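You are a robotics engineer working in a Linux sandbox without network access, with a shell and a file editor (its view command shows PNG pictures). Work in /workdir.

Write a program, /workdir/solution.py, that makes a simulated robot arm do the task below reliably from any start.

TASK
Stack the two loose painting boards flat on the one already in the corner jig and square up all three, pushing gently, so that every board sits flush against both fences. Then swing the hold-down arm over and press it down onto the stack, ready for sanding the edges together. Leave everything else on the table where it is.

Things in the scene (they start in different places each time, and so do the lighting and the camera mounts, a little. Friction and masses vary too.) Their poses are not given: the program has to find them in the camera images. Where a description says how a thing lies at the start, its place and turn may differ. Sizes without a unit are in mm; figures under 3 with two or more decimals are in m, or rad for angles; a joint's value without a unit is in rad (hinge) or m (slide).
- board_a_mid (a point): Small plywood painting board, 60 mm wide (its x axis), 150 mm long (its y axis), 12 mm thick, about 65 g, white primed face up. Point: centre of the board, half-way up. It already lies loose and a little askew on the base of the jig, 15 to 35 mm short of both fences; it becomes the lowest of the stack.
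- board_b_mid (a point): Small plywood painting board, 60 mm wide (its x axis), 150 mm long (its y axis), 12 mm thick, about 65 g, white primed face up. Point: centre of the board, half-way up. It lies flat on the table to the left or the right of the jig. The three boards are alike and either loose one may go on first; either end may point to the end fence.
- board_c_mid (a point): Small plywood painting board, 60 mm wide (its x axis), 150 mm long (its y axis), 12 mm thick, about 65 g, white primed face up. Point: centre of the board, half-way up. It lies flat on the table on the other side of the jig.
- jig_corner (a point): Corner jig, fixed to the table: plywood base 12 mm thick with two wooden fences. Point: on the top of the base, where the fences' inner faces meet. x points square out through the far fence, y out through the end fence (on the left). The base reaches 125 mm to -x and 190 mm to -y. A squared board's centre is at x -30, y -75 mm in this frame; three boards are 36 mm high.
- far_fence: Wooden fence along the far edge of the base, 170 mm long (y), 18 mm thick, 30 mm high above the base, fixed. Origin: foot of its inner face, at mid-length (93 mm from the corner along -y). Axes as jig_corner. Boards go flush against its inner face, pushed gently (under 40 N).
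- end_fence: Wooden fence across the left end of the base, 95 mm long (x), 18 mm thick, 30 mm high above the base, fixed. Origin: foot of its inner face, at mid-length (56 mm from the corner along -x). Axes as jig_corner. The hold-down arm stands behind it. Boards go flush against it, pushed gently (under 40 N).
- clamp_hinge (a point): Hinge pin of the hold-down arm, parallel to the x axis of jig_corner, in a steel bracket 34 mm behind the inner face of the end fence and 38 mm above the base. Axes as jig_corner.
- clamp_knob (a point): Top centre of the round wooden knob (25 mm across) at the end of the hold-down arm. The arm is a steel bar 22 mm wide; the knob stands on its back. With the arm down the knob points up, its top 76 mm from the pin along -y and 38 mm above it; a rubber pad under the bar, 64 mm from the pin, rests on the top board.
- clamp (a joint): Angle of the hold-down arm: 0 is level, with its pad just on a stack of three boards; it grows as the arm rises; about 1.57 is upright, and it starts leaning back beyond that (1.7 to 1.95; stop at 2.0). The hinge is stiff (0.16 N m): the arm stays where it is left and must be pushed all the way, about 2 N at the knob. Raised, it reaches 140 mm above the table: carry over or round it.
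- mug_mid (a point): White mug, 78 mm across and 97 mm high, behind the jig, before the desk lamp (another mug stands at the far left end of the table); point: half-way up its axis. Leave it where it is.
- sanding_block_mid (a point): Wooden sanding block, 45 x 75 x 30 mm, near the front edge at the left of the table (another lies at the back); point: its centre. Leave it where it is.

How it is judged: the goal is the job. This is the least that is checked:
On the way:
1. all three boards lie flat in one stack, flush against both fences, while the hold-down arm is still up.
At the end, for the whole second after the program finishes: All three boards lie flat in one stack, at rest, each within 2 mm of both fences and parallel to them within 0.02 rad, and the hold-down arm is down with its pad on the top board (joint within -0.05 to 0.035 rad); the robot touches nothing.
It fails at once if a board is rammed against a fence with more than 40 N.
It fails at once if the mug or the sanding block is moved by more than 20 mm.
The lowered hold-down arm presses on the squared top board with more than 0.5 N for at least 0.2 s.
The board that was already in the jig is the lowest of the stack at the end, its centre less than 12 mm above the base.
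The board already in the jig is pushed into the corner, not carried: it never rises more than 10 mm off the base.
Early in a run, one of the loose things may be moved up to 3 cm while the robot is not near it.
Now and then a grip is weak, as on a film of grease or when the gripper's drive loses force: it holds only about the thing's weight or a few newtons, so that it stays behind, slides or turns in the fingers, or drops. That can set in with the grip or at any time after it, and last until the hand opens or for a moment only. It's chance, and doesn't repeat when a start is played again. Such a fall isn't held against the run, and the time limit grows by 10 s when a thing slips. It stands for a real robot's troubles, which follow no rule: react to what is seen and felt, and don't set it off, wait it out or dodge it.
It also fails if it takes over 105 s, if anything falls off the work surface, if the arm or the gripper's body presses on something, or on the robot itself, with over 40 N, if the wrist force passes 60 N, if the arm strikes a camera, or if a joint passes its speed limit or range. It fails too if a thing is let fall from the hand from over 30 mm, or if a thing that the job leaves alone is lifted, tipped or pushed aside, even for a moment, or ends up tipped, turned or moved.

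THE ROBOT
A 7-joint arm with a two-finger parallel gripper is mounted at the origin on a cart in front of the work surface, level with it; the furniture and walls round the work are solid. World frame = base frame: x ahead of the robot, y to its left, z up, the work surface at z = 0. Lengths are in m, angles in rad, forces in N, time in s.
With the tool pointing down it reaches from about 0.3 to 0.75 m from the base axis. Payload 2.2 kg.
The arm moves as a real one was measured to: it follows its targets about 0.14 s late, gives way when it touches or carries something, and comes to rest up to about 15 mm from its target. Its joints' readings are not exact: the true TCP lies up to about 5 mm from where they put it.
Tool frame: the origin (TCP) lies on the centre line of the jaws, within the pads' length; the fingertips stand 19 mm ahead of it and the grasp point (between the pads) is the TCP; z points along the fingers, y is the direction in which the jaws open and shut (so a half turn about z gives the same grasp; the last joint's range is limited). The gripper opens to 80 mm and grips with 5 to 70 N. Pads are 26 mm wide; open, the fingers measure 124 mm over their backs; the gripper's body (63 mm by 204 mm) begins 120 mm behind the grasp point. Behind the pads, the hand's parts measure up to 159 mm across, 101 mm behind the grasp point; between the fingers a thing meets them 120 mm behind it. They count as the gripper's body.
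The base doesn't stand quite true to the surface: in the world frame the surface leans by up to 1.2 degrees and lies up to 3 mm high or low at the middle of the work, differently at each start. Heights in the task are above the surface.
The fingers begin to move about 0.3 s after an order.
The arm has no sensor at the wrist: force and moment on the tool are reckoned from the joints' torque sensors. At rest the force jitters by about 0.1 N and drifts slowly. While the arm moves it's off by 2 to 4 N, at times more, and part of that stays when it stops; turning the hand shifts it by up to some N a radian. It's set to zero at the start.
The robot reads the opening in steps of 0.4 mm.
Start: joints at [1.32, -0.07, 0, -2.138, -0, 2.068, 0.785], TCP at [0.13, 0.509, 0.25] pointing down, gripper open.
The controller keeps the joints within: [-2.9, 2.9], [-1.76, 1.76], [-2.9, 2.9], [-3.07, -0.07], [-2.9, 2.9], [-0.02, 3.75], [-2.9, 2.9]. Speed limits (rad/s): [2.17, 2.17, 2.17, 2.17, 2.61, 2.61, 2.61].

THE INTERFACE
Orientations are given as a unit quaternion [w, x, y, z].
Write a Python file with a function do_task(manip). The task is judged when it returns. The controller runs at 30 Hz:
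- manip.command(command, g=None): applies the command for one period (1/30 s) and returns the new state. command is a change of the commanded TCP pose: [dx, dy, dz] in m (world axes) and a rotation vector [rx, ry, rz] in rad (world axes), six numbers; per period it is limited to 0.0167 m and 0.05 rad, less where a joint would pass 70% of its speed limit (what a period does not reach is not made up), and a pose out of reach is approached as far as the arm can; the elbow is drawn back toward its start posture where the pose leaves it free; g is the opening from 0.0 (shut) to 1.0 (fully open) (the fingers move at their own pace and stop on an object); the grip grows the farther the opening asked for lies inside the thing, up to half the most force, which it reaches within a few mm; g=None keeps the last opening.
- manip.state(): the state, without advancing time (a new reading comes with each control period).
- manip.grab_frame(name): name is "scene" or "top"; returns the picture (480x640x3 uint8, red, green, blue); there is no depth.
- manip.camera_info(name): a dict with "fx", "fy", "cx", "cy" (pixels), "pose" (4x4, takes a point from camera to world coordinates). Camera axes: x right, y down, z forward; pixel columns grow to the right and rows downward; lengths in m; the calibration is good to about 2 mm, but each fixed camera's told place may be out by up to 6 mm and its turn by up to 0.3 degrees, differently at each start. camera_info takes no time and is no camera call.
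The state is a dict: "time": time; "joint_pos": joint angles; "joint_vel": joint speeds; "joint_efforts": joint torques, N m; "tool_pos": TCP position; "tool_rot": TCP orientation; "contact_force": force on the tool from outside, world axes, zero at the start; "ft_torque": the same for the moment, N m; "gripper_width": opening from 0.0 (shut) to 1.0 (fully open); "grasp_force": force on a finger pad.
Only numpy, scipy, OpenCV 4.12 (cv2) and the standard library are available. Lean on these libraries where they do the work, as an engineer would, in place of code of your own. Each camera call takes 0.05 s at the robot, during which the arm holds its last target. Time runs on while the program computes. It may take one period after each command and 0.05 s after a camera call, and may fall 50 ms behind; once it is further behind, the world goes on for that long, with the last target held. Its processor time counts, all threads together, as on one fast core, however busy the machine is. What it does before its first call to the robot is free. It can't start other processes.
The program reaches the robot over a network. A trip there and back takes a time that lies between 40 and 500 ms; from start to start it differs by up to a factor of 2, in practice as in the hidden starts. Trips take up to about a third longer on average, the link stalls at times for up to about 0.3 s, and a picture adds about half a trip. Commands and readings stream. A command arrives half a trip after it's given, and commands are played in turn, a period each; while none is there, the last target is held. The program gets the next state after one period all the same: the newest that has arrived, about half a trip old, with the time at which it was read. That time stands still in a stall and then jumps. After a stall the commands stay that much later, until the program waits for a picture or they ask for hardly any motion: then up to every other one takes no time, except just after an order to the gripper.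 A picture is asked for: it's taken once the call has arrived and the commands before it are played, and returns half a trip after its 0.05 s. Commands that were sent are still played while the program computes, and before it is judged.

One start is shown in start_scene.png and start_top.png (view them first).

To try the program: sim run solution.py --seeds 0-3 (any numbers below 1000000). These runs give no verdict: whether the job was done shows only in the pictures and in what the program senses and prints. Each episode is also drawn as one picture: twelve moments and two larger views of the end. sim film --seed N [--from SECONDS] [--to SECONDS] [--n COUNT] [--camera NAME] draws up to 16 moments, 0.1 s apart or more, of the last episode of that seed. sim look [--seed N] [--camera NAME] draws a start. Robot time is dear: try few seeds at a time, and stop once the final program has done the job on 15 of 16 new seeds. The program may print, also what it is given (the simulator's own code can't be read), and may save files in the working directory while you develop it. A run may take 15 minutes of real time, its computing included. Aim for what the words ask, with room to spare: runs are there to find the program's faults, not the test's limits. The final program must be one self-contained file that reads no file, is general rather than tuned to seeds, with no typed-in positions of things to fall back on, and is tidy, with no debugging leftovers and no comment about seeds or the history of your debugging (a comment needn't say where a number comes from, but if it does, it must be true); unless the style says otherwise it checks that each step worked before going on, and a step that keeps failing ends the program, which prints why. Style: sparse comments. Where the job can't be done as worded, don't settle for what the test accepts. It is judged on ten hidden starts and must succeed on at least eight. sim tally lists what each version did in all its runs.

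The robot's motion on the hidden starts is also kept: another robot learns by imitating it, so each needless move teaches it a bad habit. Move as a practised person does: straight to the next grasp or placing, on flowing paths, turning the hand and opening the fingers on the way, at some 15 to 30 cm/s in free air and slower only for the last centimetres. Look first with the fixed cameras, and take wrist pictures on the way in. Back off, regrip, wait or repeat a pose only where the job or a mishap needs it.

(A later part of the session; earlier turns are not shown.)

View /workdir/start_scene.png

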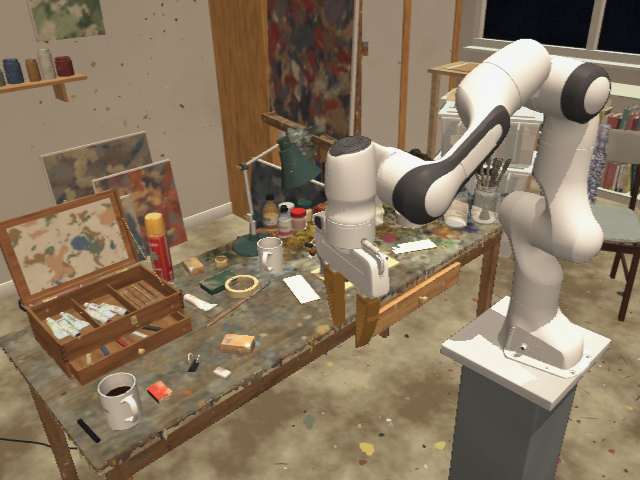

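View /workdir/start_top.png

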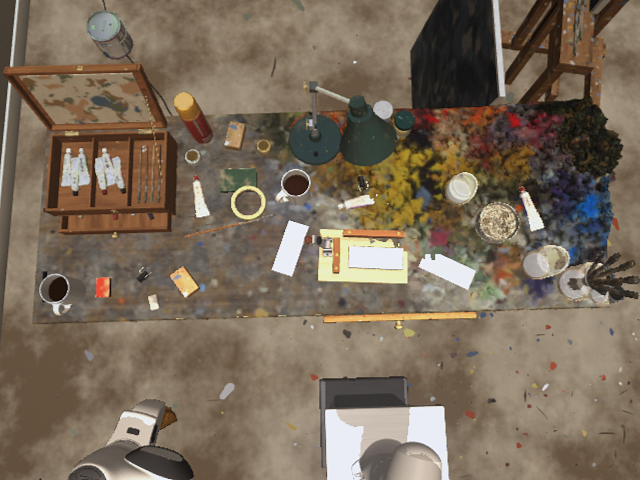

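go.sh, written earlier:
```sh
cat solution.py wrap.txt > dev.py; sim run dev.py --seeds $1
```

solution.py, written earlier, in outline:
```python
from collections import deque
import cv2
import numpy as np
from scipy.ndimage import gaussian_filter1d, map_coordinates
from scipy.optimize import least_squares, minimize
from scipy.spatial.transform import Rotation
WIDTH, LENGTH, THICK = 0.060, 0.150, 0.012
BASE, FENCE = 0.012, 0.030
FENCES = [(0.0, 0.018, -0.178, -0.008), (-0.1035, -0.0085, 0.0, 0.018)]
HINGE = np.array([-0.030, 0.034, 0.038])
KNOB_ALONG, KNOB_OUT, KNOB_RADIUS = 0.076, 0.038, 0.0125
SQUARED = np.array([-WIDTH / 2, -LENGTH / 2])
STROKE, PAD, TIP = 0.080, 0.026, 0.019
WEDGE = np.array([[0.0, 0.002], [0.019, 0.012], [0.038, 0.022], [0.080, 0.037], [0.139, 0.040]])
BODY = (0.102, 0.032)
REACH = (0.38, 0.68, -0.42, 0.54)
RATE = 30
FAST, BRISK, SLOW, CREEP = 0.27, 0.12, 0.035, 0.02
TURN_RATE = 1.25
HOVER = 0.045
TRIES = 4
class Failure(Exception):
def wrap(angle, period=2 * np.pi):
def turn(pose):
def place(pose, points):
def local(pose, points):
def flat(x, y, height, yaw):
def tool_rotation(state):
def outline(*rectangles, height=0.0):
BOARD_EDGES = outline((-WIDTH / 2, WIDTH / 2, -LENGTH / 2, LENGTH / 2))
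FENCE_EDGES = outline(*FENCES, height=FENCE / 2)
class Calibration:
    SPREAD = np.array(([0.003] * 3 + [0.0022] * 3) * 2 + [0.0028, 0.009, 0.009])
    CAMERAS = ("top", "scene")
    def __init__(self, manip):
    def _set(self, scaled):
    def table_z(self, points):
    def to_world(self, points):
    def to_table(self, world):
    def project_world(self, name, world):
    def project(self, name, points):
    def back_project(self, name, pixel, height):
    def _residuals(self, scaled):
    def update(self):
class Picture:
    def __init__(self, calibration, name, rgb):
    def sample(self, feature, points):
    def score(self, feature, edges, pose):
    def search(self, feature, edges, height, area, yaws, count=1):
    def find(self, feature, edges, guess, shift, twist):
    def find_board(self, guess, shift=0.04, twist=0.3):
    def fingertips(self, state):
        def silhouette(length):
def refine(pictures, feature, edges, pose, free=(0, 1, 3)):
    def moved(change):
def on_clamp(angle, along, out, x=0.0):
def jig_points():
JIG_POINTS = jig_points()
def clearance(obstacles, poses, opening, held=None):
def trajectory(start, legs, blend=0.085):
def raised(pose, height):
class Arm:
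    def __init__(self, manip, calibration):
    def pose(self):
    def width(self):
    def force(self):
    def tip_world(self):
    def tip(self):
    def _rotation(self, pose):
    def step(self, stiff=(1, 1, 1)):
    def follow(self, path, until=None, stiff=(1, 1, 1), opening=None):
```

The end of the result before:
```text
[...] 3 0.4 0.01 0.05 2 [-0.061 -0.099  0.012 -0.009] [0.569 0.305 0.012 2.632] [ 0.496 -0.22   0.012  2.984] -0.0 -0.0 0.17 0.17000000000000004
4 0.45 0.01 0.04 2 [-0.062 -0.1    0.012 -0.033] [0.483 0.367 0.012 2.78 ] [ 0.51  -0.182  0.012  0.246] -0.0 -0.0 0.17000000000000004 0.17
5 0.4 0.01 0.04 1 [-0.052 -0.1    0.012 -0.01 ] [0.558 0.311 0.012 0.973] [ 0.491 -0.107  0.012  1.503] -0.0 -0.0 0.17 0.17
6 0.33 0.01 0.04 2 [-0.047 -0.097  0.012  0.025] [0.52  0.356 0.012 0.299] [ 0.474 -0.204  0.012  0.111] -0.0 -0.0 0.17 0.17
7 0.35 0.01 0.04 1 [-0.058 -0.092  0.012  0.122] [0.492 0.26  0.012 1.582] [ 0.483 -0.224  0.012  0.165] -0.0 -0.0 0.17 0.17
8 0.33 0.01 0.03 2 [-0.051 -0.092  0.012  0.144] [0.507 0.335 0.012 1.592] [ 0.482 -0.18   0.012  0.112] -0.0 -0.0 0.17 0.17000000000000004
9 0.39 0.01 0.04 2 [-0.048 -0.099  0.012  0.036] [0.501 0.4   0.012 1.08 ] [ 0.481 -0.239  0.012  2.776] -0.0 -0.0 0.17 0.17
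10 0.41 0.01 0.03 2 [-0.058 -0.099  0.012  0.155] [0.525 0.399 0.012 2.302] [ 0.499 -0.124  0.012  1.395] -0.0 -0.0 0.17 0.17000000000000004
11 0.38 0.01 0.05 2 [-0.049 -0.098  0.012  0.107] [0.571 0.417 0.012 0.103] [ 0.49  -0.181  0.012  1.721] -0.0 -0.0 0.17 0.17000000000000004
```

```bash
cd /workdir; sh go.sh 3-3; ls pics
```

```text
seed 3: ran (58.08 s, 0.17 s of it while the program computed)
  peaks (forces smoothed over 0.04 s; joint_speed as a share of its limit): {'wrist_N': 12.58, 'joint_speed': 0.43}
  printed:
    3.3 hover [-0.0025  0.0056  0.     -0.0152  0.      0.    ] 0.7628889083862305
    4.5 touch [0.5633 0.3117 0.0015] [-0.003   0.0008  0.0015] 
    5.3 grip 0.057099130434782604 34.93686005473137 [0.00564733 0.00131621 0.00328554]
    5.3 jig [-0.0024  0.0051  0.      0.0016  0.      0.    ] 0.7945126891136169 [-0.0051  0.001   0.006 ]
    5.3 stack [-0.061  -0.0987  0.012  -0.0091  0.      0.    ] [-0.061  -0.099   0.012  -0.0097  0.      0.    ] 0.9478908181190491
    9.0 laid [-0.0001  0.0006  0.0024] [-1.  -0.1 -1.4] -2.7755575615628914e-17 0.0033773478376700455
    11.0 hover [-0.0272  0.0135  0.     -0.0046  0.      0.    ] 0.6421674489974976
    12.6 touch [ 0.4707 -0.2065 -0.0009] [ 0.0018  0.0001 -0.0009] 
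    13.4 grip 0.056306086956521735 35.2203696052311 [0.00136262 0.00084438 0.00068166]
    13.4 jig [-0.0026  0.0039  0.      0.0006  0.      0.    ] 0.8000933527946472 [-0.007   0.0019  0.0112]
    13.4 stack [-0.061  -0.099   0.024  -0.0097  0.      0.    ] [-0.0595 -0.0996  0.024   0.0027  0.      0.    ] 0.70320725440979
    14.1 the board slipped out of the fingers
    15.4 hover [-0.0093  0.0092  0.      0.0588  0.      0.    ] 0.624480128288269
    16.9 touch [ 0.4572 -0.198  -0.0004] [-0.0024 -0.0006 -0.0004] 
    17.7 grip 0.05590956521739131 35.04203349351883 [0.00471592 0.00055075 0.00214033]
    17.7 the board was not gripped
    18.9 hover [-0.0021 -0.0008  0.      0.0605  0.      0.    ] 0.5695123076438904
    20.4 touch [ 0.455  -0.1975 -0.0008] [-0.0025  0.0006 -0.0008] 
    21.1 grip 0.056306086956521735 29.177411198616028 [ 0.00550973 -0.00225666  0.00393768]
    21.1 jig [-0.0027  0.0019  0.     -0.0006  0.      0.    ] 0.8002423644065857 [-0.0073  0.0025  0.0121]
    21.1 stack [-0.0595 -0.0996  0.024   0.0027  0.      0.    ] [-0.0595 -0.0996  0.024   0.0027  0.      0.    ] 0.6765545010566711
    23.6 laid [-0.0002 -0.0034 -0.0002] [-0.2 -0.3 -1. ] -2.7755575615628914e-17 0.0035614053159623797
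    25.4 top board [-0.0595 -0.0996  0.036   0.0027  0.      0.    ] [-0.0672 -0.0654  0.036   0.0518  0.      0.    ] 0.7230280637741089
    26.3 start [-0.0474 -0.0339  0.031 ] [-0.048  -0.0346  0.005 ] [0. 0. 0.] [-0.02 -0.84  0.15]
    29.6 x [-0.0075 -0.0113  0.0037] [ 0.0289 -0.008   0.005 ] [6.  2.8 6.9] [0.02 0.95 0.18]
    31.6 y [-0.0115 -0.0086  0.0033] [-0.0015  0.018   0.005 ] [-2.1 11.2 11.8] [-0.23 -0.97 -0.92]
    32.7 both [-0.008  -0.01    0.0095] [0.0055 0.0034 0.005 ] [-0.4  7.7 13.3] [-0.26  0.06  0.17]
    33.2 the stack stopped short of the corner
    34.4 top board [-0.0672 -0.0654  0.036   0.0518  0.      0.    ] [-0.0444 -0.0788  0.036   0.1129  0.      0.    ] 0.8896155953407288
    35.3 start [-0.0493 -0.0337  0.0204] [-0.0412 -0.0346  0.005 ] [0. 0. 0.] [ 0.15 -0.21 -0.31]
    38.7 the far fence was not felt
    40.0 top board [-0.0444 -0.0788  0.036   0.1129  0.      0.    ] [-0.0361 -0.0788  0.036   0.0097  0.      0.    ] 0.8297063112258911
    40.9 start [-0.0407 -0.0333  0.0191] [-0.0412 -0.0346  0.005 ] [0. 0. 0.] [-0.46 -0.49  0.37]
    43.8 x [ 0.0038 -0.0115  0.0037] [ 0.0238 -0.008   0.005 ] [ 6.1  1.6 -0.5] [0.31 0.93 0.09]
    45.7 y [ 0.0042 -0.0059  0.0018] [0.0098 0.0241 0.005 ] [ 4.4 11.1  1.6] [-0.36 -0.44 -0.35]
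    46.8 both [ 0.0041 -0.0064  0.0055] [0.0168 0.0061 0.005 ] [3.3 5.8 3.6] [-0.35  0.34 -0.16]
    49.6 check 0.8448494672775269 0.9849004745483398 [-0.0024 -0.001 ] 0.0014746574811241864
    53.1 clamp True [ 0.006  -0.0023 -0.0029] [-2.60774384 -1.97261077 11.0106503 ]
    54.3 END
    56.6 FINAL 0.77 0.93 [-2.7 -0.8] 0.0117
    56.6 key 0.3405
seed 3 drawn, picture: /workdir/pics/film_14_3.png
1 run
film_13_3.png
film_14_3.png
look_1.png
```

View /workdir/pics/film_14_3.png

```bash
cd /workdir; cat > show.py <<'E'
import sys,pickle
from solution import *
np.set_printoptions(precision=1,suppress=True,linewidth=220)
p=pickle.load(open(f'r/{sys.argv[1]}.pkl','rb'))
if len(sys.argv)>2:
    t0,t1,k=map(float,sys.argv[2:5])
    for i,(s,T,tr,g) in enumerate(p['log']):
        if t0<=s['time']<=t1 and i%int(k)==0:
            tip=s['tool_pos']+tool_rotation(s).apply([0,0,TIP]); Rj=turn(p['jig'])
            print('%.2f'%s['time'],'T',(T[:3]-p['jig'][:3])@Rj*1e3,'m',(tip-p['jig'][:3])@Rj*1e3,'trim',tr[:3]@Rj*1e3,np.degrees(tr[3:]),'F',s['contact_force']@Rj,'w %.1f/%.0f %.1f'%(s['gripper_width']*80,g*80,s['grasp_force']))
L=[]
for n,f,s in p['pics']:
    c=f[190:340,230:480] if n=='scene' else f[175:325,220:470]
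    c=cv2.resize(c[...,::-1],None,fx=2,fy=2,interpolation=cv2.INTER_CUBIC); cv2.putText(c,'%.1f'%s['time'],(5,20),0,.7,(0,255,255),2); L.append(c)
while len(L)%4: L.append(L[0]*0)
cv2.imwrite('z.png',np.vstack([np.hstack(L[i:i+4]) for i in range(0,len(L),4)]))
E
python3 show.py 0.3405 2.5 15 3
```

View /workdir/z.png

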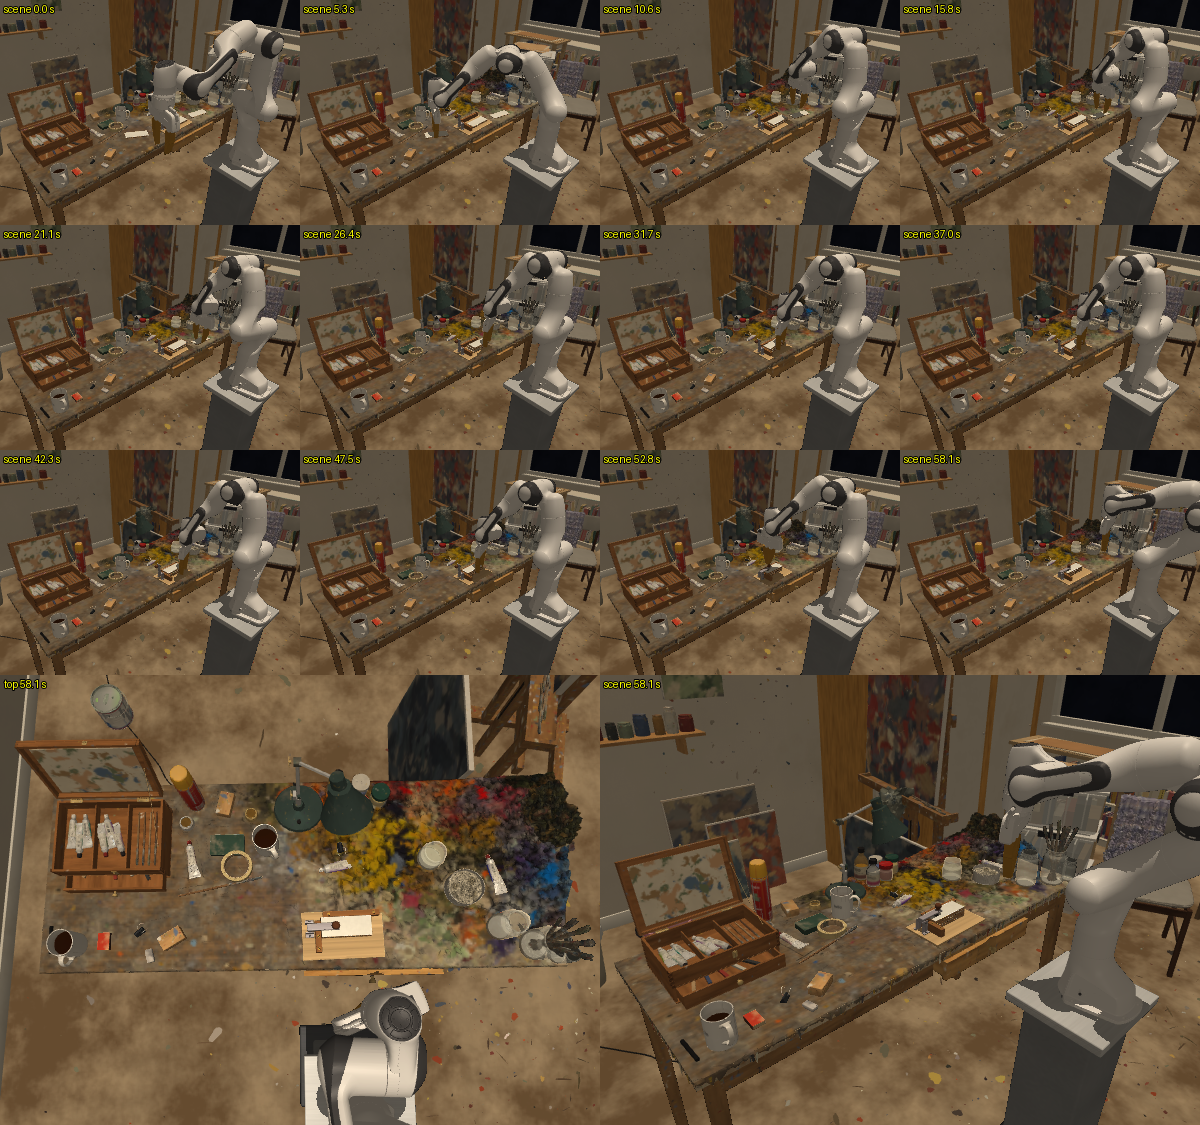

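```text
2.58 T [ 12.2 204.7  58.3] m [-59.8 227.9  86.6] trim [-0.  0. -0.] [ 0.5  0.4 -0. ] F [-0.9  0.4 -1. ] w 80.1/80 0.0
2.67 T [ 24.8 198.4  48.2] m [-37.  216.1  78. ] trim [-0.  0. -0.] [ 0.5  0.4 -0. ] F [-1.8 -0.3 -1.8] w 80.1/80 0.0
2.77 T [ 28.3 196.6  38.9] m [-14.  204.2  69.2] trim [-0.  0. -0.] [ 0.6  0.4 -0. ] F [ 0.5 -0.6 -0.2] w 80.1/80 0.0
2.87 T [ 28.4 196.5  34.1] m [  4.5 194.4  60.4] trim [ 0.  0. -0.] [ 0.7  0.4 -0. ] F [ 0.4 -1.2 -0.1] w 80.1/80 0.0
2.97 T [ 28.4 196.5  33.2] m [ 17.5 187.1  49.5] trim [ 0.   1.2 -0. ] [0.8 0.5 0. ] F [ 0.9 -1.2 -1.4] w 80.1/80 0.0
3.37 T [ 28.4 196.6  32.9] m [ 23.2 192.4  29.6] trim [ 0.1  2.5 -0. ] [0.9 0.4 0. ] F [-0.7 -1.6 -1.7] w 80.1/80 0.0
3.46 T [ 28.  197.5  29.8] m [ 24.  193.3  30.4] trim [ 0.2  3.3 -0. ] [1.  0.3 0. ] F [-0.8 -1.9 -1.3] w 80.1/80 0.0
3.55 T [ 27.2 199.6  22.1] m [ 24.3 193.9  30.8] trim [ 0.8  4.  -0. ] [1.1 0.3 0. ] F [-0.6 -1.8 -1.1] w 80.1/80 0.0
3.65 T [ 26.4 201.5  13.1] m [ 24.1 195.2  30.5] trim [ 1.3  4.5 -0. ] [ 1.1  0.2 -0. ] F [-1.  -2.2 -1.2] w 80.1/80 0.0
3.76 T [ 26.1 202.2   6.1] m [ 24.2 197.5  28.8] trim [ 1.8  4.6 -0. ] [ 1.2  0.1 -0. ] F [-0.2 -0.8 -0.4] w 80.1/80 0.0
3.85 T [ 26.1 202.2   0.1] m [ 24.2 199.8  24. ] trim [ 2.1  4.6 -0. ] [ 1.1  0.1 -0.1] F [-1.1 -0.6 -0.2] w 80.1/80 0.0
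3.96 T [ 26.1 202.2  -4.9] m [ 23.8 201.9  15.1] trim [ 2.6  4.6 -0. ] [ 1.1  0.1 -0.2] F [ 0.2  0.6 -0. ] w 80.1/80 0.0
4.06 T [ 26.1 202.2  -8.9] m [ 23.3 202.8   6.4] trim [ 3.1  4.6 -0. ] [ 1.   0.  -0.3] F [-0.5 -0.7  0.2] w 80.1/80 0.0
4.16 T [ 26.1 202.2 -12.4] m [ 22.9 202.9  -1.1] trim [ 3.7  4.4 -0. ] [ 0.9 -0.  -0.5] F [ 0.2 -0.7 -0.3] w 80.1/80 0.0
4.26 T [ 26.1 202.2 -15.9] m [ 22.7 202.8  -6.6] trim [ 4.4  4.3 -0. ] [ 0.8 -0.  -0.7] F [ 0.1 -0.3 -0.2] w 80.1/80 0.0
4.36 T [ 26.1 202.2 -19.4] m [ 22.6 202.7 -10.6] trim [ 5.1  4.2 -0. ] [ 0.8 -0.1 -0.9] F [-0.8 -1.4 -0. ] w 80.1/80 0.0
4.46 T [ 26.1 202.2 -22.9] m [ 22.8 202.9 -13.4] trim [ 5.8  4.1 -0. ] [ 0.7 -0.2 -1. ] F [-1.5 -1.3  0.4] w 80.1/80 0.0
4.56 T [ 26.1 202.2 -25.3] m [ 23.2 203.3 -15.5] trim [ 6.5  3.9 -0. ] [ 0.5 -0.2 -1. ] F [-4.1 -2.6  7. ] w 80.1/48 4.3
4.66 T [ 26.1 202.2 -22. ] m [ 23.7 203.6 -15.2] trim [ 7.1  3.6 -0. ] [ 0.4 -0.3 -1. ] F [-3.5 -1.7  5.4] w 80.1/48 2.7
4.74 T [ 26.1 202.2 -13.4] m [ 23.6 203.6 -15.2] trim [ 7.6  3.3 -0. ] [ 0.3 -0.3 -0.9] F [-3.4 -1.4  5.7] w 80.1/48 2.9
4.87 T [ 26.1 202.2 -12.1] m [ 23.9 203.7 -15.1] trim [ 8.1  3.1 -0. ] [ 0.1 -0.4 -0.8] F [-3.7 -1.   4.4] w 80.1/48 2.3
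5.22 T [ 26.1 202.2 -12.1] m [ 28.7 204.3 -11.8] trim [ 7.9  2.6 -0. ] [ 0.  -0.4 -0.8] F [-0.2 -0.3 -2.4] w 59.5/48 1.0
5.33 T [ 26.1 202.2 -12. ] m [ 28.8 204.3 -11.8] trim [ 7.4  2.2 -0.1] [-0.  -0.3 -0.7] F [-0.5 -0.2 -1.8] w 57.1/48 34.9
5.42 T [ 26.1 202.2 -10.2] m [ 28.8 204.3 -11.8] trim [ 6.8  1.8 -0.1] [-0.1 -0.2 -0.7] F [-0.1 -0.3 -1.9] w 55.9/48 27.5
5.52 T [ 26.1 202.2  -3. ] m [ 28.8 204.3 -11.9] trim [ 6.2  1.3 -0.1] [-0.2 -0.2 -0.7] F [-0.3 -0.3 -1.4] w 57.1/48 16.1
5.62 T [ 26.1 202.2  12. ] m [ 28.8 204.3 -11.9] trim [ 5.7  0.9 -0.1] [-0.2 -0.1 -0.6] F [-0.4 -0.3 -1.7] w 57.1/48 16.0
5.72 T [ 26.1 202.2  34.5] m [ 29.  204.1 -11.4] trim [ 5.1  0.5 -0.1] [-0.3  0.  -0.6] F [ 0.4 -0.5 -2.8] w 57.1/48 16.0
5.83 T [ 26.1 202.2  61. ] m [ 30.  203.8  -8.2] trim [ 4.4  0.1 -0.1] [-0.3  0.1 -0.6] F [ 0.7 -0.5 -4.1] w 57.1/48 16.0
5.92 T [ 26.1 202.2  88. ] m [ 31.4 204.1   2.5] trim [ 3.5 -0.3 -0.1] [-0.3  0.1 -0.6] F [-0.8 -0.3 -5.3] w 57.1/48 16.0
6.01 T [ 26.1 202.1 114.9] m [ 32.6 204.7  19. ] trim [ 2.3 -0.7 -0.1] [-0.2  0.1 -0.6] F [-0.4  0.2 -4. ] w 57.1/48 16.0
6.13 T [ 25.2 198.7 138.4] m [ 33.6 205.8  53.7] trim [ 0.8 -1.3 -0.1] [-0.2  0.  -0.6] F [-0.2 -0.1 -3.8] w 57.1/48 16.0
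6.22 T [ 21.5 185.4 151.4] m [ 33.1 206.1  82.2] trim [-0.7 -2.1 -0.1] [-0.1 -0.  -0.6] F [-0.4 -0.9 -2.7] w 57.1/48 16.0
6.33 T [ 15.2 162.4 154.4] m [ 31.4 205.  111.9] trim [-2.1 -2.9 -0.1] [-0.2 -0.1 -0.6] F [-0.   0.5 -1.9] w 57.1/48 16.0
6.42 T [  8.1 136.4 154.4] m [ 29.6 199.6 136. ] trim [-3.1 -3.2 -0.1] [-0.2 -0.1 -0.6] F [ 0.1 -0.  -0.5] w 57.1/48 16.0
6.53 T [  0.9 110.4 154.2] m [ 28.3 186.8 150. ] trim [-3.8 -3.2 -0.1] [-0.3 -0.1 -0.6] F [ 0.2  2.3 -0.2] w 57.1/48 16.0
6.61 T [ -6.2  84.3 154. ] m [ 24.1 168.4 153. ] trim [-4.2 -3.2 -0.1] [-0.3 -0.  -0.6] F [ 1.   1.9 -0.4] w 57.1/48 16.0
6.73 T [-13.4  58.3 153.9] m [ 15.9 134.5 150.2] trim [-4.2 -3.2 -0.1] [-0.3 -0.1 -0.6] F [-0.3  0.6 -1.5] w 57.1/48 16.0
6.83 T [-20.5  32.3 153.7] m [  9.3 108.3 147.3] trim [-4.2 -3.2  0.8] [-0.2 -0.2 -0.6] F [-0.3 -0.5 -2.7] w 57.1/48 16.0
6.93 T [-27.7   6.2 153.6] m [  1.1  78.1 145.5] trim [-4.2 -3.2  2.3] [-0.2 -0.4 -0.6] F [ 0.  -0.1 -2. ] w 57.1/48 16.0
7.03 T [-34.8 -19.8 153.4] m [ -6.   53.5 145.5] trim [-4.2 -3.2  3.8] [-0.  -0.6 -0.6] F [ 0.3 -0.3 -2.3] w 57.1/48 16.0
7.12 T [-41.7 -45.  152.1] m [-13.9  27.1 146.6] trim [-4.2 -3.2  5.4] [ 0.  -0.8 -0.6] F [ 0.4 -0.1 -2.9] w 57.1/48 16.0
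7.22 T [-47.2 -65.  143.9] m [-21.7   0.7 148.4] trim [-4.2 -3.2  6. ] [ 0.1 -1.  -0.6] F [ 1.1  0.5 -2.4] w 57.1/48 16.0
7.32 T [-50.3 -76.4 124.4] m [-29.  -23.6 150.1] trim [-4.2 -3.2  6. ] [ 0.2 -1.2 -0.6] F [-0.4  0.5 -1.9] w 57.1/48 16.0
7.42 T [-52.3 -83.4  98.8] m [-36.3 -48.5 150.2] trim [-4.2 -3.2  6. ] [ 0.2 -1.2 -0.6] F [-0.4 -0.5 -1. ] w 57.1/48 16.0
7.53 T [-54.  -89.9  72.7] m [-43.5 -68.5 145. ] trim [-4.2 -3.2  6. ] [ 0.1 -1.3 -0.6] F [-0.1 -1.5 -0.5] w 57.1/48 16.0
7.62 T [-55.6 -95.7  48.4] m [-47.8 -77.5 135.5] trim [-4.2 -3.2  6. ] [ 0.  -1.2 -0.6] F [ 0.4 -0.4 -0.4] w 57.1/48 16.0
7.72 T [-56.6 -99.3  31.2] m [-52.1 -82.4 119.4] trim [-4.2 -3.2  6. ] [-0.1 -1.1 -0.6] F [-0.4 -1.2 -0. ] w 57.1/48 16.0
7.83 T [ -56.9 -100.3   22.2] m [-56.8 -87.6  97.1] trim [-4.2 -3.2  6. ] [-0.1 -0.9 -0.5] F [-0.2 -0.2 -0.5] w 57.1/48 16.0
7.92 T [ -56.9 -100.3   16.8] m [-60.6 -93.2  73.9] trim [-3.9 -3.2  6. ] [-0.1 -0.6 -0.4] F [-0.2 -0.6 -1.2] w 57.1/48 16.0
8.03 T [ -56.9 -100.3   12.7] m [-64.2 -99.8  48.5] trim [-2.8 -3.2  6. ] [-0.  -0.4 -0.4] F [-0.4 -0.6 -0.5] w 57.1/48 16.0
8.12 T [ -56.9 -100.3    9.3] m [ -66.1 -104.    31.4] trim [-1.2 -3.   6. ] [ 0.1 -0.2 -0.3] F [-1.  -0.9 -2.2] w 57.1/48 16.0
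8.23 T [ -56.9 -100.3    7.1] m [ -67.9 -105.1   20.5] trim [ 0.4 -2.1  6. ] [ 0.3 -0.1 -0.1] F [-0.3 -0.7 -2.4] w 57.1/48 16.0
8.32 T [ -56.9 -100.3    6.3] m [ -68.6 -104.4   16.2] trim [ 2.  -1.1  6. ] [ 0.5 -0.1  0. ] F [-0.5 -1.  -1.6] w 57.1/48 16.0
8.43 T [ -56.9 -100.3    6.3] m [ -67.7 -103.4   14.5] trim [ 3.6 -0.2  6. ] [ 0.7 -0.2  0.2] F [-0.6 -1.3 -1.5] w 57.1/69 16.0
8.53 T [ -56.9 -100.3    6.3] m [ -65.8 -102.5   13.9] trim [5.2 0.4 6. ] [ 0.8 -0.2  0.3] F [-1.2 -0.5 -2.3] w 57.1/69 16.0
8.61 T [ -56.9 -100.3    6.3] m [ -64.2 -101.8   13.4] trim [6.8 0.8 6. ] [ 0.9 -0.3  0.3] F [-0.6 -0.3 -2.6] w 57.1/69 16.0
8.72 T [ -56.9 -100.3    6.3] m [ -62.  -101.    12.8] trim [8.2 1.  6. ] [ 1.  -0.3  0.4] F [-1.2  0.1 -1.9] w 57.1/69 16.0
8.82 T [ -56.9 -100.3    6.3] m [ -60.5 -100.4   12.6] trim [9.1 1.1 6. ] [ 1.  -0.4  0.4] F [-1.2 -0.1 -2.2] w 57.1/69 16.0
8.93 T [ -56.9 -100.3    6.3] m [-58.6 -99.9  12.5] trim [9.7 1.1 6. ] [ 1.  -0.4  0.4] F [-1.5 -0.1 -2.3] w 57.5/69 10.6
9.02 T [ -56.9 -100.3    6.3] m [-57.  -99.7  12.7] trim [10.  1.  6.] [ 1.  -0.4  0.4] F [-1.  -0.  -1.4] w 63.8/69 0.0
9.11 T [ -56.9 -100.3    6.6] m [-55.4 -99.5  13.2] trim [9.9 0.9 5.1] [ 1.  -0.4  0.3] F [-1.1  0.1 -1.6] w 68.2/69 0.0
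9.22 T [ -56.9 -100.3    9.8] m [-54.  -99.3  13.6] trim [9.4 0.7 3.8] [ 0.9 -0.4  0.3] F [-1.8 -0.3 -1.1] w 69.0/69 0.0
9.32 T [ -56.9 -100.4   18.3] m [-53.4 -99.2  13.7] trim [8.8 0.5 3.5] [ 0.9 -0.3  0.3] F [-2.  -0.2 -1.2] w 69.0/69 0.0
9.43 T [ -57.  -103.4   29.1] m [-53.4 -99.1  13.5] trim [8.1 0.3 3.5] [ 0.8 -0.3  0.2] F [-1.9 -0.4 -1.3] w 69.0/69 0.0
9.53 T [ -57.2 -116.2   37.8] m [-53.2 -99.1  13.6] trim [ 7.3 -0.   3.5] [ 0.7 -0.2  0.2] F [-2.1 -0.2 -1.2] w 69.0/80 0.0
9.62 T [ -57.6 -139.2   44. ] m [-52.  -99.2  14.5] trim [ 6.6 -0.3  3.5] [ 0.7 -0.2  0.2] F [-1.9 -0.1 -1.9] w 69.0/80 0.1
9.72 T [ -58.1 -165.6   49.1] m [ -50.7 -100.2   17.6] trim [ 5.6 -0.5  3.5] [ 0.6 -0.1  0.2] F [-0.6  0.2 -2.2] w 69.0/80 0.1
9.82 T [ -58.5 -192.2   52.7] m [ -49.  -105.5   24.3] trim [ 4.4 -0.5  3.5] [ 0.5 -0.1  0.2] F [-0.1  1.5 -2.3] w 69.0/80 0.0
9.93 T [ -59. -219.   54.] m [ -47.9 -120.2   32.6] trim [ 2.8 -0.4  3.5] [ 0.3 -0.1  0.2] F [ 0.4  1.7 -0.5] w 69.0/80 0.0
10.02 T [ -59.5 -246.    53.8] m [ -48.3 -142.7   39.9] trim [ 1.3 -0.4  3.5] [ 0.2 -0.   0.2] F [ 0.1  2.  -0.6] w 73.0/80 0.0
10.12 T [ -60.  -272.9   52.6] m [ -50.1 -172.    46.2] trim [-0.3 -0.3  3.5] [0.  0.  0.2] F [-0.6  0.1 -0.6] w 78.9/80 0.0
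10.22 T [ -60.4 -298.9   49.6] m [ -53.2 -204.1   50.4] trim [-1.5 -0.3  3.5] [-0.1  0.1  0.2] F [ 0.1 -0.7 -1.2] w 79.7/80 0.0
10.32 T [ -60.8 -318.    43.8] m [ -57.3 -231.5   53.5] trim [-2.2 -0.2  3.5] [-0.2  0.2  0.2] F [-0.4  0.6 -1.5] w 80.1/80 0.0
10.43 T [ -60.9 -325.5   35.2] m [ -61.7 -257.2   56.2] trim [-2.2 -0.2  3.3] [-0.2  0.3  0.2] F [-1.1  0.5 -0.7] w 80.1/80 0.0
10.53 T [ -60.9 -326.3   28.6] m [ -65.3 -282.4   57.2] trim [-1.7 -0.3  2.8] [-0.3  0.5  0.2] F [ 0.1  0.6 -1. ] w 80.1/80 0.0
10.62 T [ -60.9 -326.3   26.6] m [ -68.2 -304.9   54.7] trim [-0.5 -0.3  2. ] [-0.2  0.6  0.2] F [ 0.1 -1.8 -0.4] w 80.1/80 0.0
11.05 T [ -60.9 -326.3   26.5] m [ -68.7 -323.3   27. ] trim [ 1.  -0.3  1.6] [-0.2  0.7  0.2] F [-0.6 -1.  -1. ] w 80.1/80 0.0
11.08 T [ -61.6 -325.9   26.1] m [ -67.9 -322.9   26.6] trim [ 2.5 -0.4  1.6] [0.  0.4 0.2] F [-0.  -0.7 -1.2] w 80.1/80 0.0
11.25 T [ -65.4 -323.9   23.7] m [ -65.8 -323.1   27.2] trim [ 3.  -0.6  1.6] [0.2 0.2 0.1] F [-0.9 -0.6 -1.4] w 80.1/80 0.0
11.35 T [ -72.9 -319.8   18.8] m [ -65.3 -323.8   27.7] trim [ 3.  -0.7  1.6] [ 0.3 -0.  -0. ] F [-0.9 -0.3 -2. ] w 80.1/80 0.0
11.44 T [ -81.1 -315.4   12.9] m [ -65.3 -324.    27.7] trim [ 3.  -0.7  1.6] [ 0.5 -0.3 -0.1] F [-1.3 -0.2 -2.2] w 80.1/80 0.0
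11.55 T [ -86.2 -312.7    7. ] m [ -65.3 -323.7   27. ] trim [ 3.  -0.7  1.6] [ 0.7 -0.5 -0.1] F [-0.4 -0.7 -1.2] w 80.1/80 0.0
11.65 T [ -87.6 -311.9    1. ] m [ -67.3 -322.4   23.5] trim [ 3.  -0.7  1.6] [ 0.8 -0.7 -0.1] F [ 0.6 -0.5  0.1] w 80.1/80 0.0
11.74 T [ -87.6 -311.9   -4.8] m [ -72.2 -319.8   17.2] trim [ 3.  -0.7  1.6] [ 0.9 -0.8 -0.1] F [ 0.5 -0.3 -1. ] w 80.1/80 0.0
11.85 T [ -87.6 -311.9   -9.6] m [ -79.1 -316.1    9.1] trim [ 3.  -0.7  1.6] [ 0.9 -0.9 -0.1] F [ 0.3 -0.5 -1.2] w 80.1/80 0.0
11.95 T [ -87.6 -311.9  -13.5] m [ -83.5 -313.5    3.5] trim [ 3.  -0.7  1.6] [ 0.9 -1.  -0.1] F [ 1.   0.  -0.9] w 80.1/80 0.0
12.05 T [ -87.6 -311.9  -17. ] m [ -85.4 -312.3   -0.7] trim [ 2.9 -0.7  1.6] [ 0.9 -1.  -0. ] F [-0.6 -0.7 -0.3] w 80.1/80 0.0
12.14 T [ -87.6 -311.9  -20.5] m [ -85.8 -312.    -4.2] trim [ 2.6 -0.7  1.6] [ 0.8 -1.   0. ] F [ 0.  -0.1 -1. ] w 80.1/80 0.0
12.26 T [ -87.6 -311.9  -24. ] m [ -85.7 -312.1   -8.6] trim [ 2.2 -0.7  1.6] [ 0.8 -1.   0.1] F [ 0.1 -1.1  0.1] w 80.1/80 0.0
12.35 T [ -87.6 -311.9  -27.5] m [ -85.6 -312.3  -12.1] trim [ 1.8 -0.6  1.6] [ 0.7 -0.9  0.1] F [-0.4 -0.6 -0.3] w 80.1/80 0.0
12.44 T [ -87.6 -311.9  -31. ] m [ -85.7 -312.2  -15.5] trim [ 1.4 -0.5  1.6] [ 0.7 -0.9  0.2] F [-0.6 -0.6 -0.1] w 80.1/80 0.0
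12.55 T [ -87.6 -311.9  -34.5] m [ -85.9 -312.   -19.3] trim [ 1.  -0.5  1.6] [ 0.6 -0.8  0.2] F [-0.8  0.4 -0.6] w 80.1/80 0.0
12.65 T [ -87.6 -311.9  -36.9] m [ -85.6 -312.   -22. ] trim [ 0.6 -0.5  1.6] [ 0.5 -0.8  0.2] F [-2.1  0.1  6. ] w 80.1/48 3.9
12.75 T [ -87.6 -311.9  -33.6] m [ -85.5 -312.   -22.1] trim [ 0.2 -0.5  1.6] [ 0.5 -0.7  0.2] F [-2.9  0.   6.8] w 80.1/48 3.9
12.85 T [ -87.6 -311.9  -22.8] m [ -85.5 -311.9  -22.2] trim [-0.3 -0.4  1.6] [ 0.4 -0.6  0.3] F [-3.2  0.2  7.7] w 80.1/48 4.3
12.96 T [ -87.6 -311.9  -18.5] m [ -85.5 -311.9  -22.4] trim [-0.7 -0.4  1.6] [ 0.4 -0.5  0.3] F [-3.2  0.3  8.1] w 80.1/48 4.6
13.38 T [ -87.6 -311.9  -18.5] m [ -84.5 -311.1  -20.8] trim [-1.2 -0.5  1.6] [ 0.3 -0.4  0.3] F [-0.5 -0.8 -0.6] w 57.9/48 14.5
13.47 T [ -87.6 -311.9  -18.4] m [ -84.5 -311.1  -20.9] trim [-1.9 -0.7  1.6] [ 0.2 -0.3  0.4] F [-0.5 -0.6 -0.8] w 55.9/48 35.2
13.57 T [ -87.6 -311.9  -16.6] m [ -84.5 -311.1  -20.9] trim [-2.6 -0.8  1.6] [ 0.2 -0.1  0.4] F [-0.3 -0.3 -0.8] w 57.1/48 20.0
13.68 T [ -87.5 -311.2   -9.8] m [ -84.5 -311.1  -20.9] trim [-3.2 -1.   1.6] [ 0.1 -0.   0.4] F [ 0.1 -0.2 -0.6] w 58.7/48 5.9
13.78 T [ -86.7 -305.     1.5] m [ -84.6 -311.3  -20.8] trim [-3.8 -1.   1.9] [0.1 0.1 0.4] F [-0.6 -0.2 -0.5] w 59.1/48 5.7
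13.88 T [ -84.4 -288.6   14.6] m [ -85.4 -311.4  -20.3] trim [-4.2 -1.   2.4] [0.  0.2 0.4] F [ 0.2 -0.3 -2.8] w 58.7/48 5.5
13.97 T [ -81.3 -266.1   28.1] m [ -86.6 -310.2  -17.1] trim [-4.2 -1.   2.6] [-0.   0.2  0.4] F [-0.4 -1.1 -3.7] w 58.7/48 5.7
14.07 T [ -78.  -242.6   40.7] m [ -85.1 -304.6   -8.4] trim [-4.2 -1.   2.6] [-0.1  0.2  0.4] F [-0.8 -1.2 -2.8] w 53.9/48 0.1
14.18 T [ -78.  -242.6   41.1] m [ -80.2 -291.4    5.5] trim [-4.2 -1.   2.6] [-0.1  0.1  0.4] F [-0.3 -2.4 -1.9] w 48.8/48 0.0
14.28 T [ -78.  -242.6   44.3] m [ -74.2 -270.3   21.3] trim [-4.5 -1.   2.6] [-0.2  0.1  0.4] F [-0.5 -1.3 -2.1] w 48.0/48 0.0
14.36 T [ -78.  -242.7   52.7] m [ -70.3 -252.6   32.6] trim [-5.7 -0.9  2.6] [-0.4  0.   0.4] F [ 0.6  0.1 -0.7] w 48.0/48 0.0
14.47 T [ -78.4 -245.5   61.8] m [ -69.8 -240.7   40.8] trim [-7.3 -0.9  2.6] [-0.5  0.   0.2] F [-0.2  1.  -1. ] w 48.0/48 0.0
14.57 T [ -80.1 -257.5   63.4] m [ -72.8 -239.6   44.6] trim [-8.8 -1.5  2.6] [-0.6  0.1  0. ] F [-1.6 -0.1 -2.3] w 48.0/80 0.0
14.68 T [ -83.1 -279.    56.5] m [ -75.1 -241.1   49.3] trim [-9.7 -2.   2.6] [-0.7  0.1 -0.2] F [-0.2  1.1 -2.7] w 48.0/80 0.0
14.77 T [ -85.9 -299.6   46.4] m [ -76.9 -245.    54.8] trim [-10.2  -2.2   2.6] [-0.8  0.2 -0.4] F [-0.4  1.1 -2.4] w 48.0/80 0.0
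14.88 T [ -87.3 -309.9   35.6] m [ -80.3 -257.6   58.2] trim [-10.3  -2.2   2.6] [-0.8  0.2 -0.5] F [0.4 2.2 0.3] w 48.0/80 0.0
14.98 T [ -87.6 -311.9   27.2] m [ -88.6 -278.1   56.7] trim [-10.3  -2.2   2.6] [-0.8  0.2 -0.5] F [-0.4 -0.2 -0.1] w 50.8/80 0.0
```

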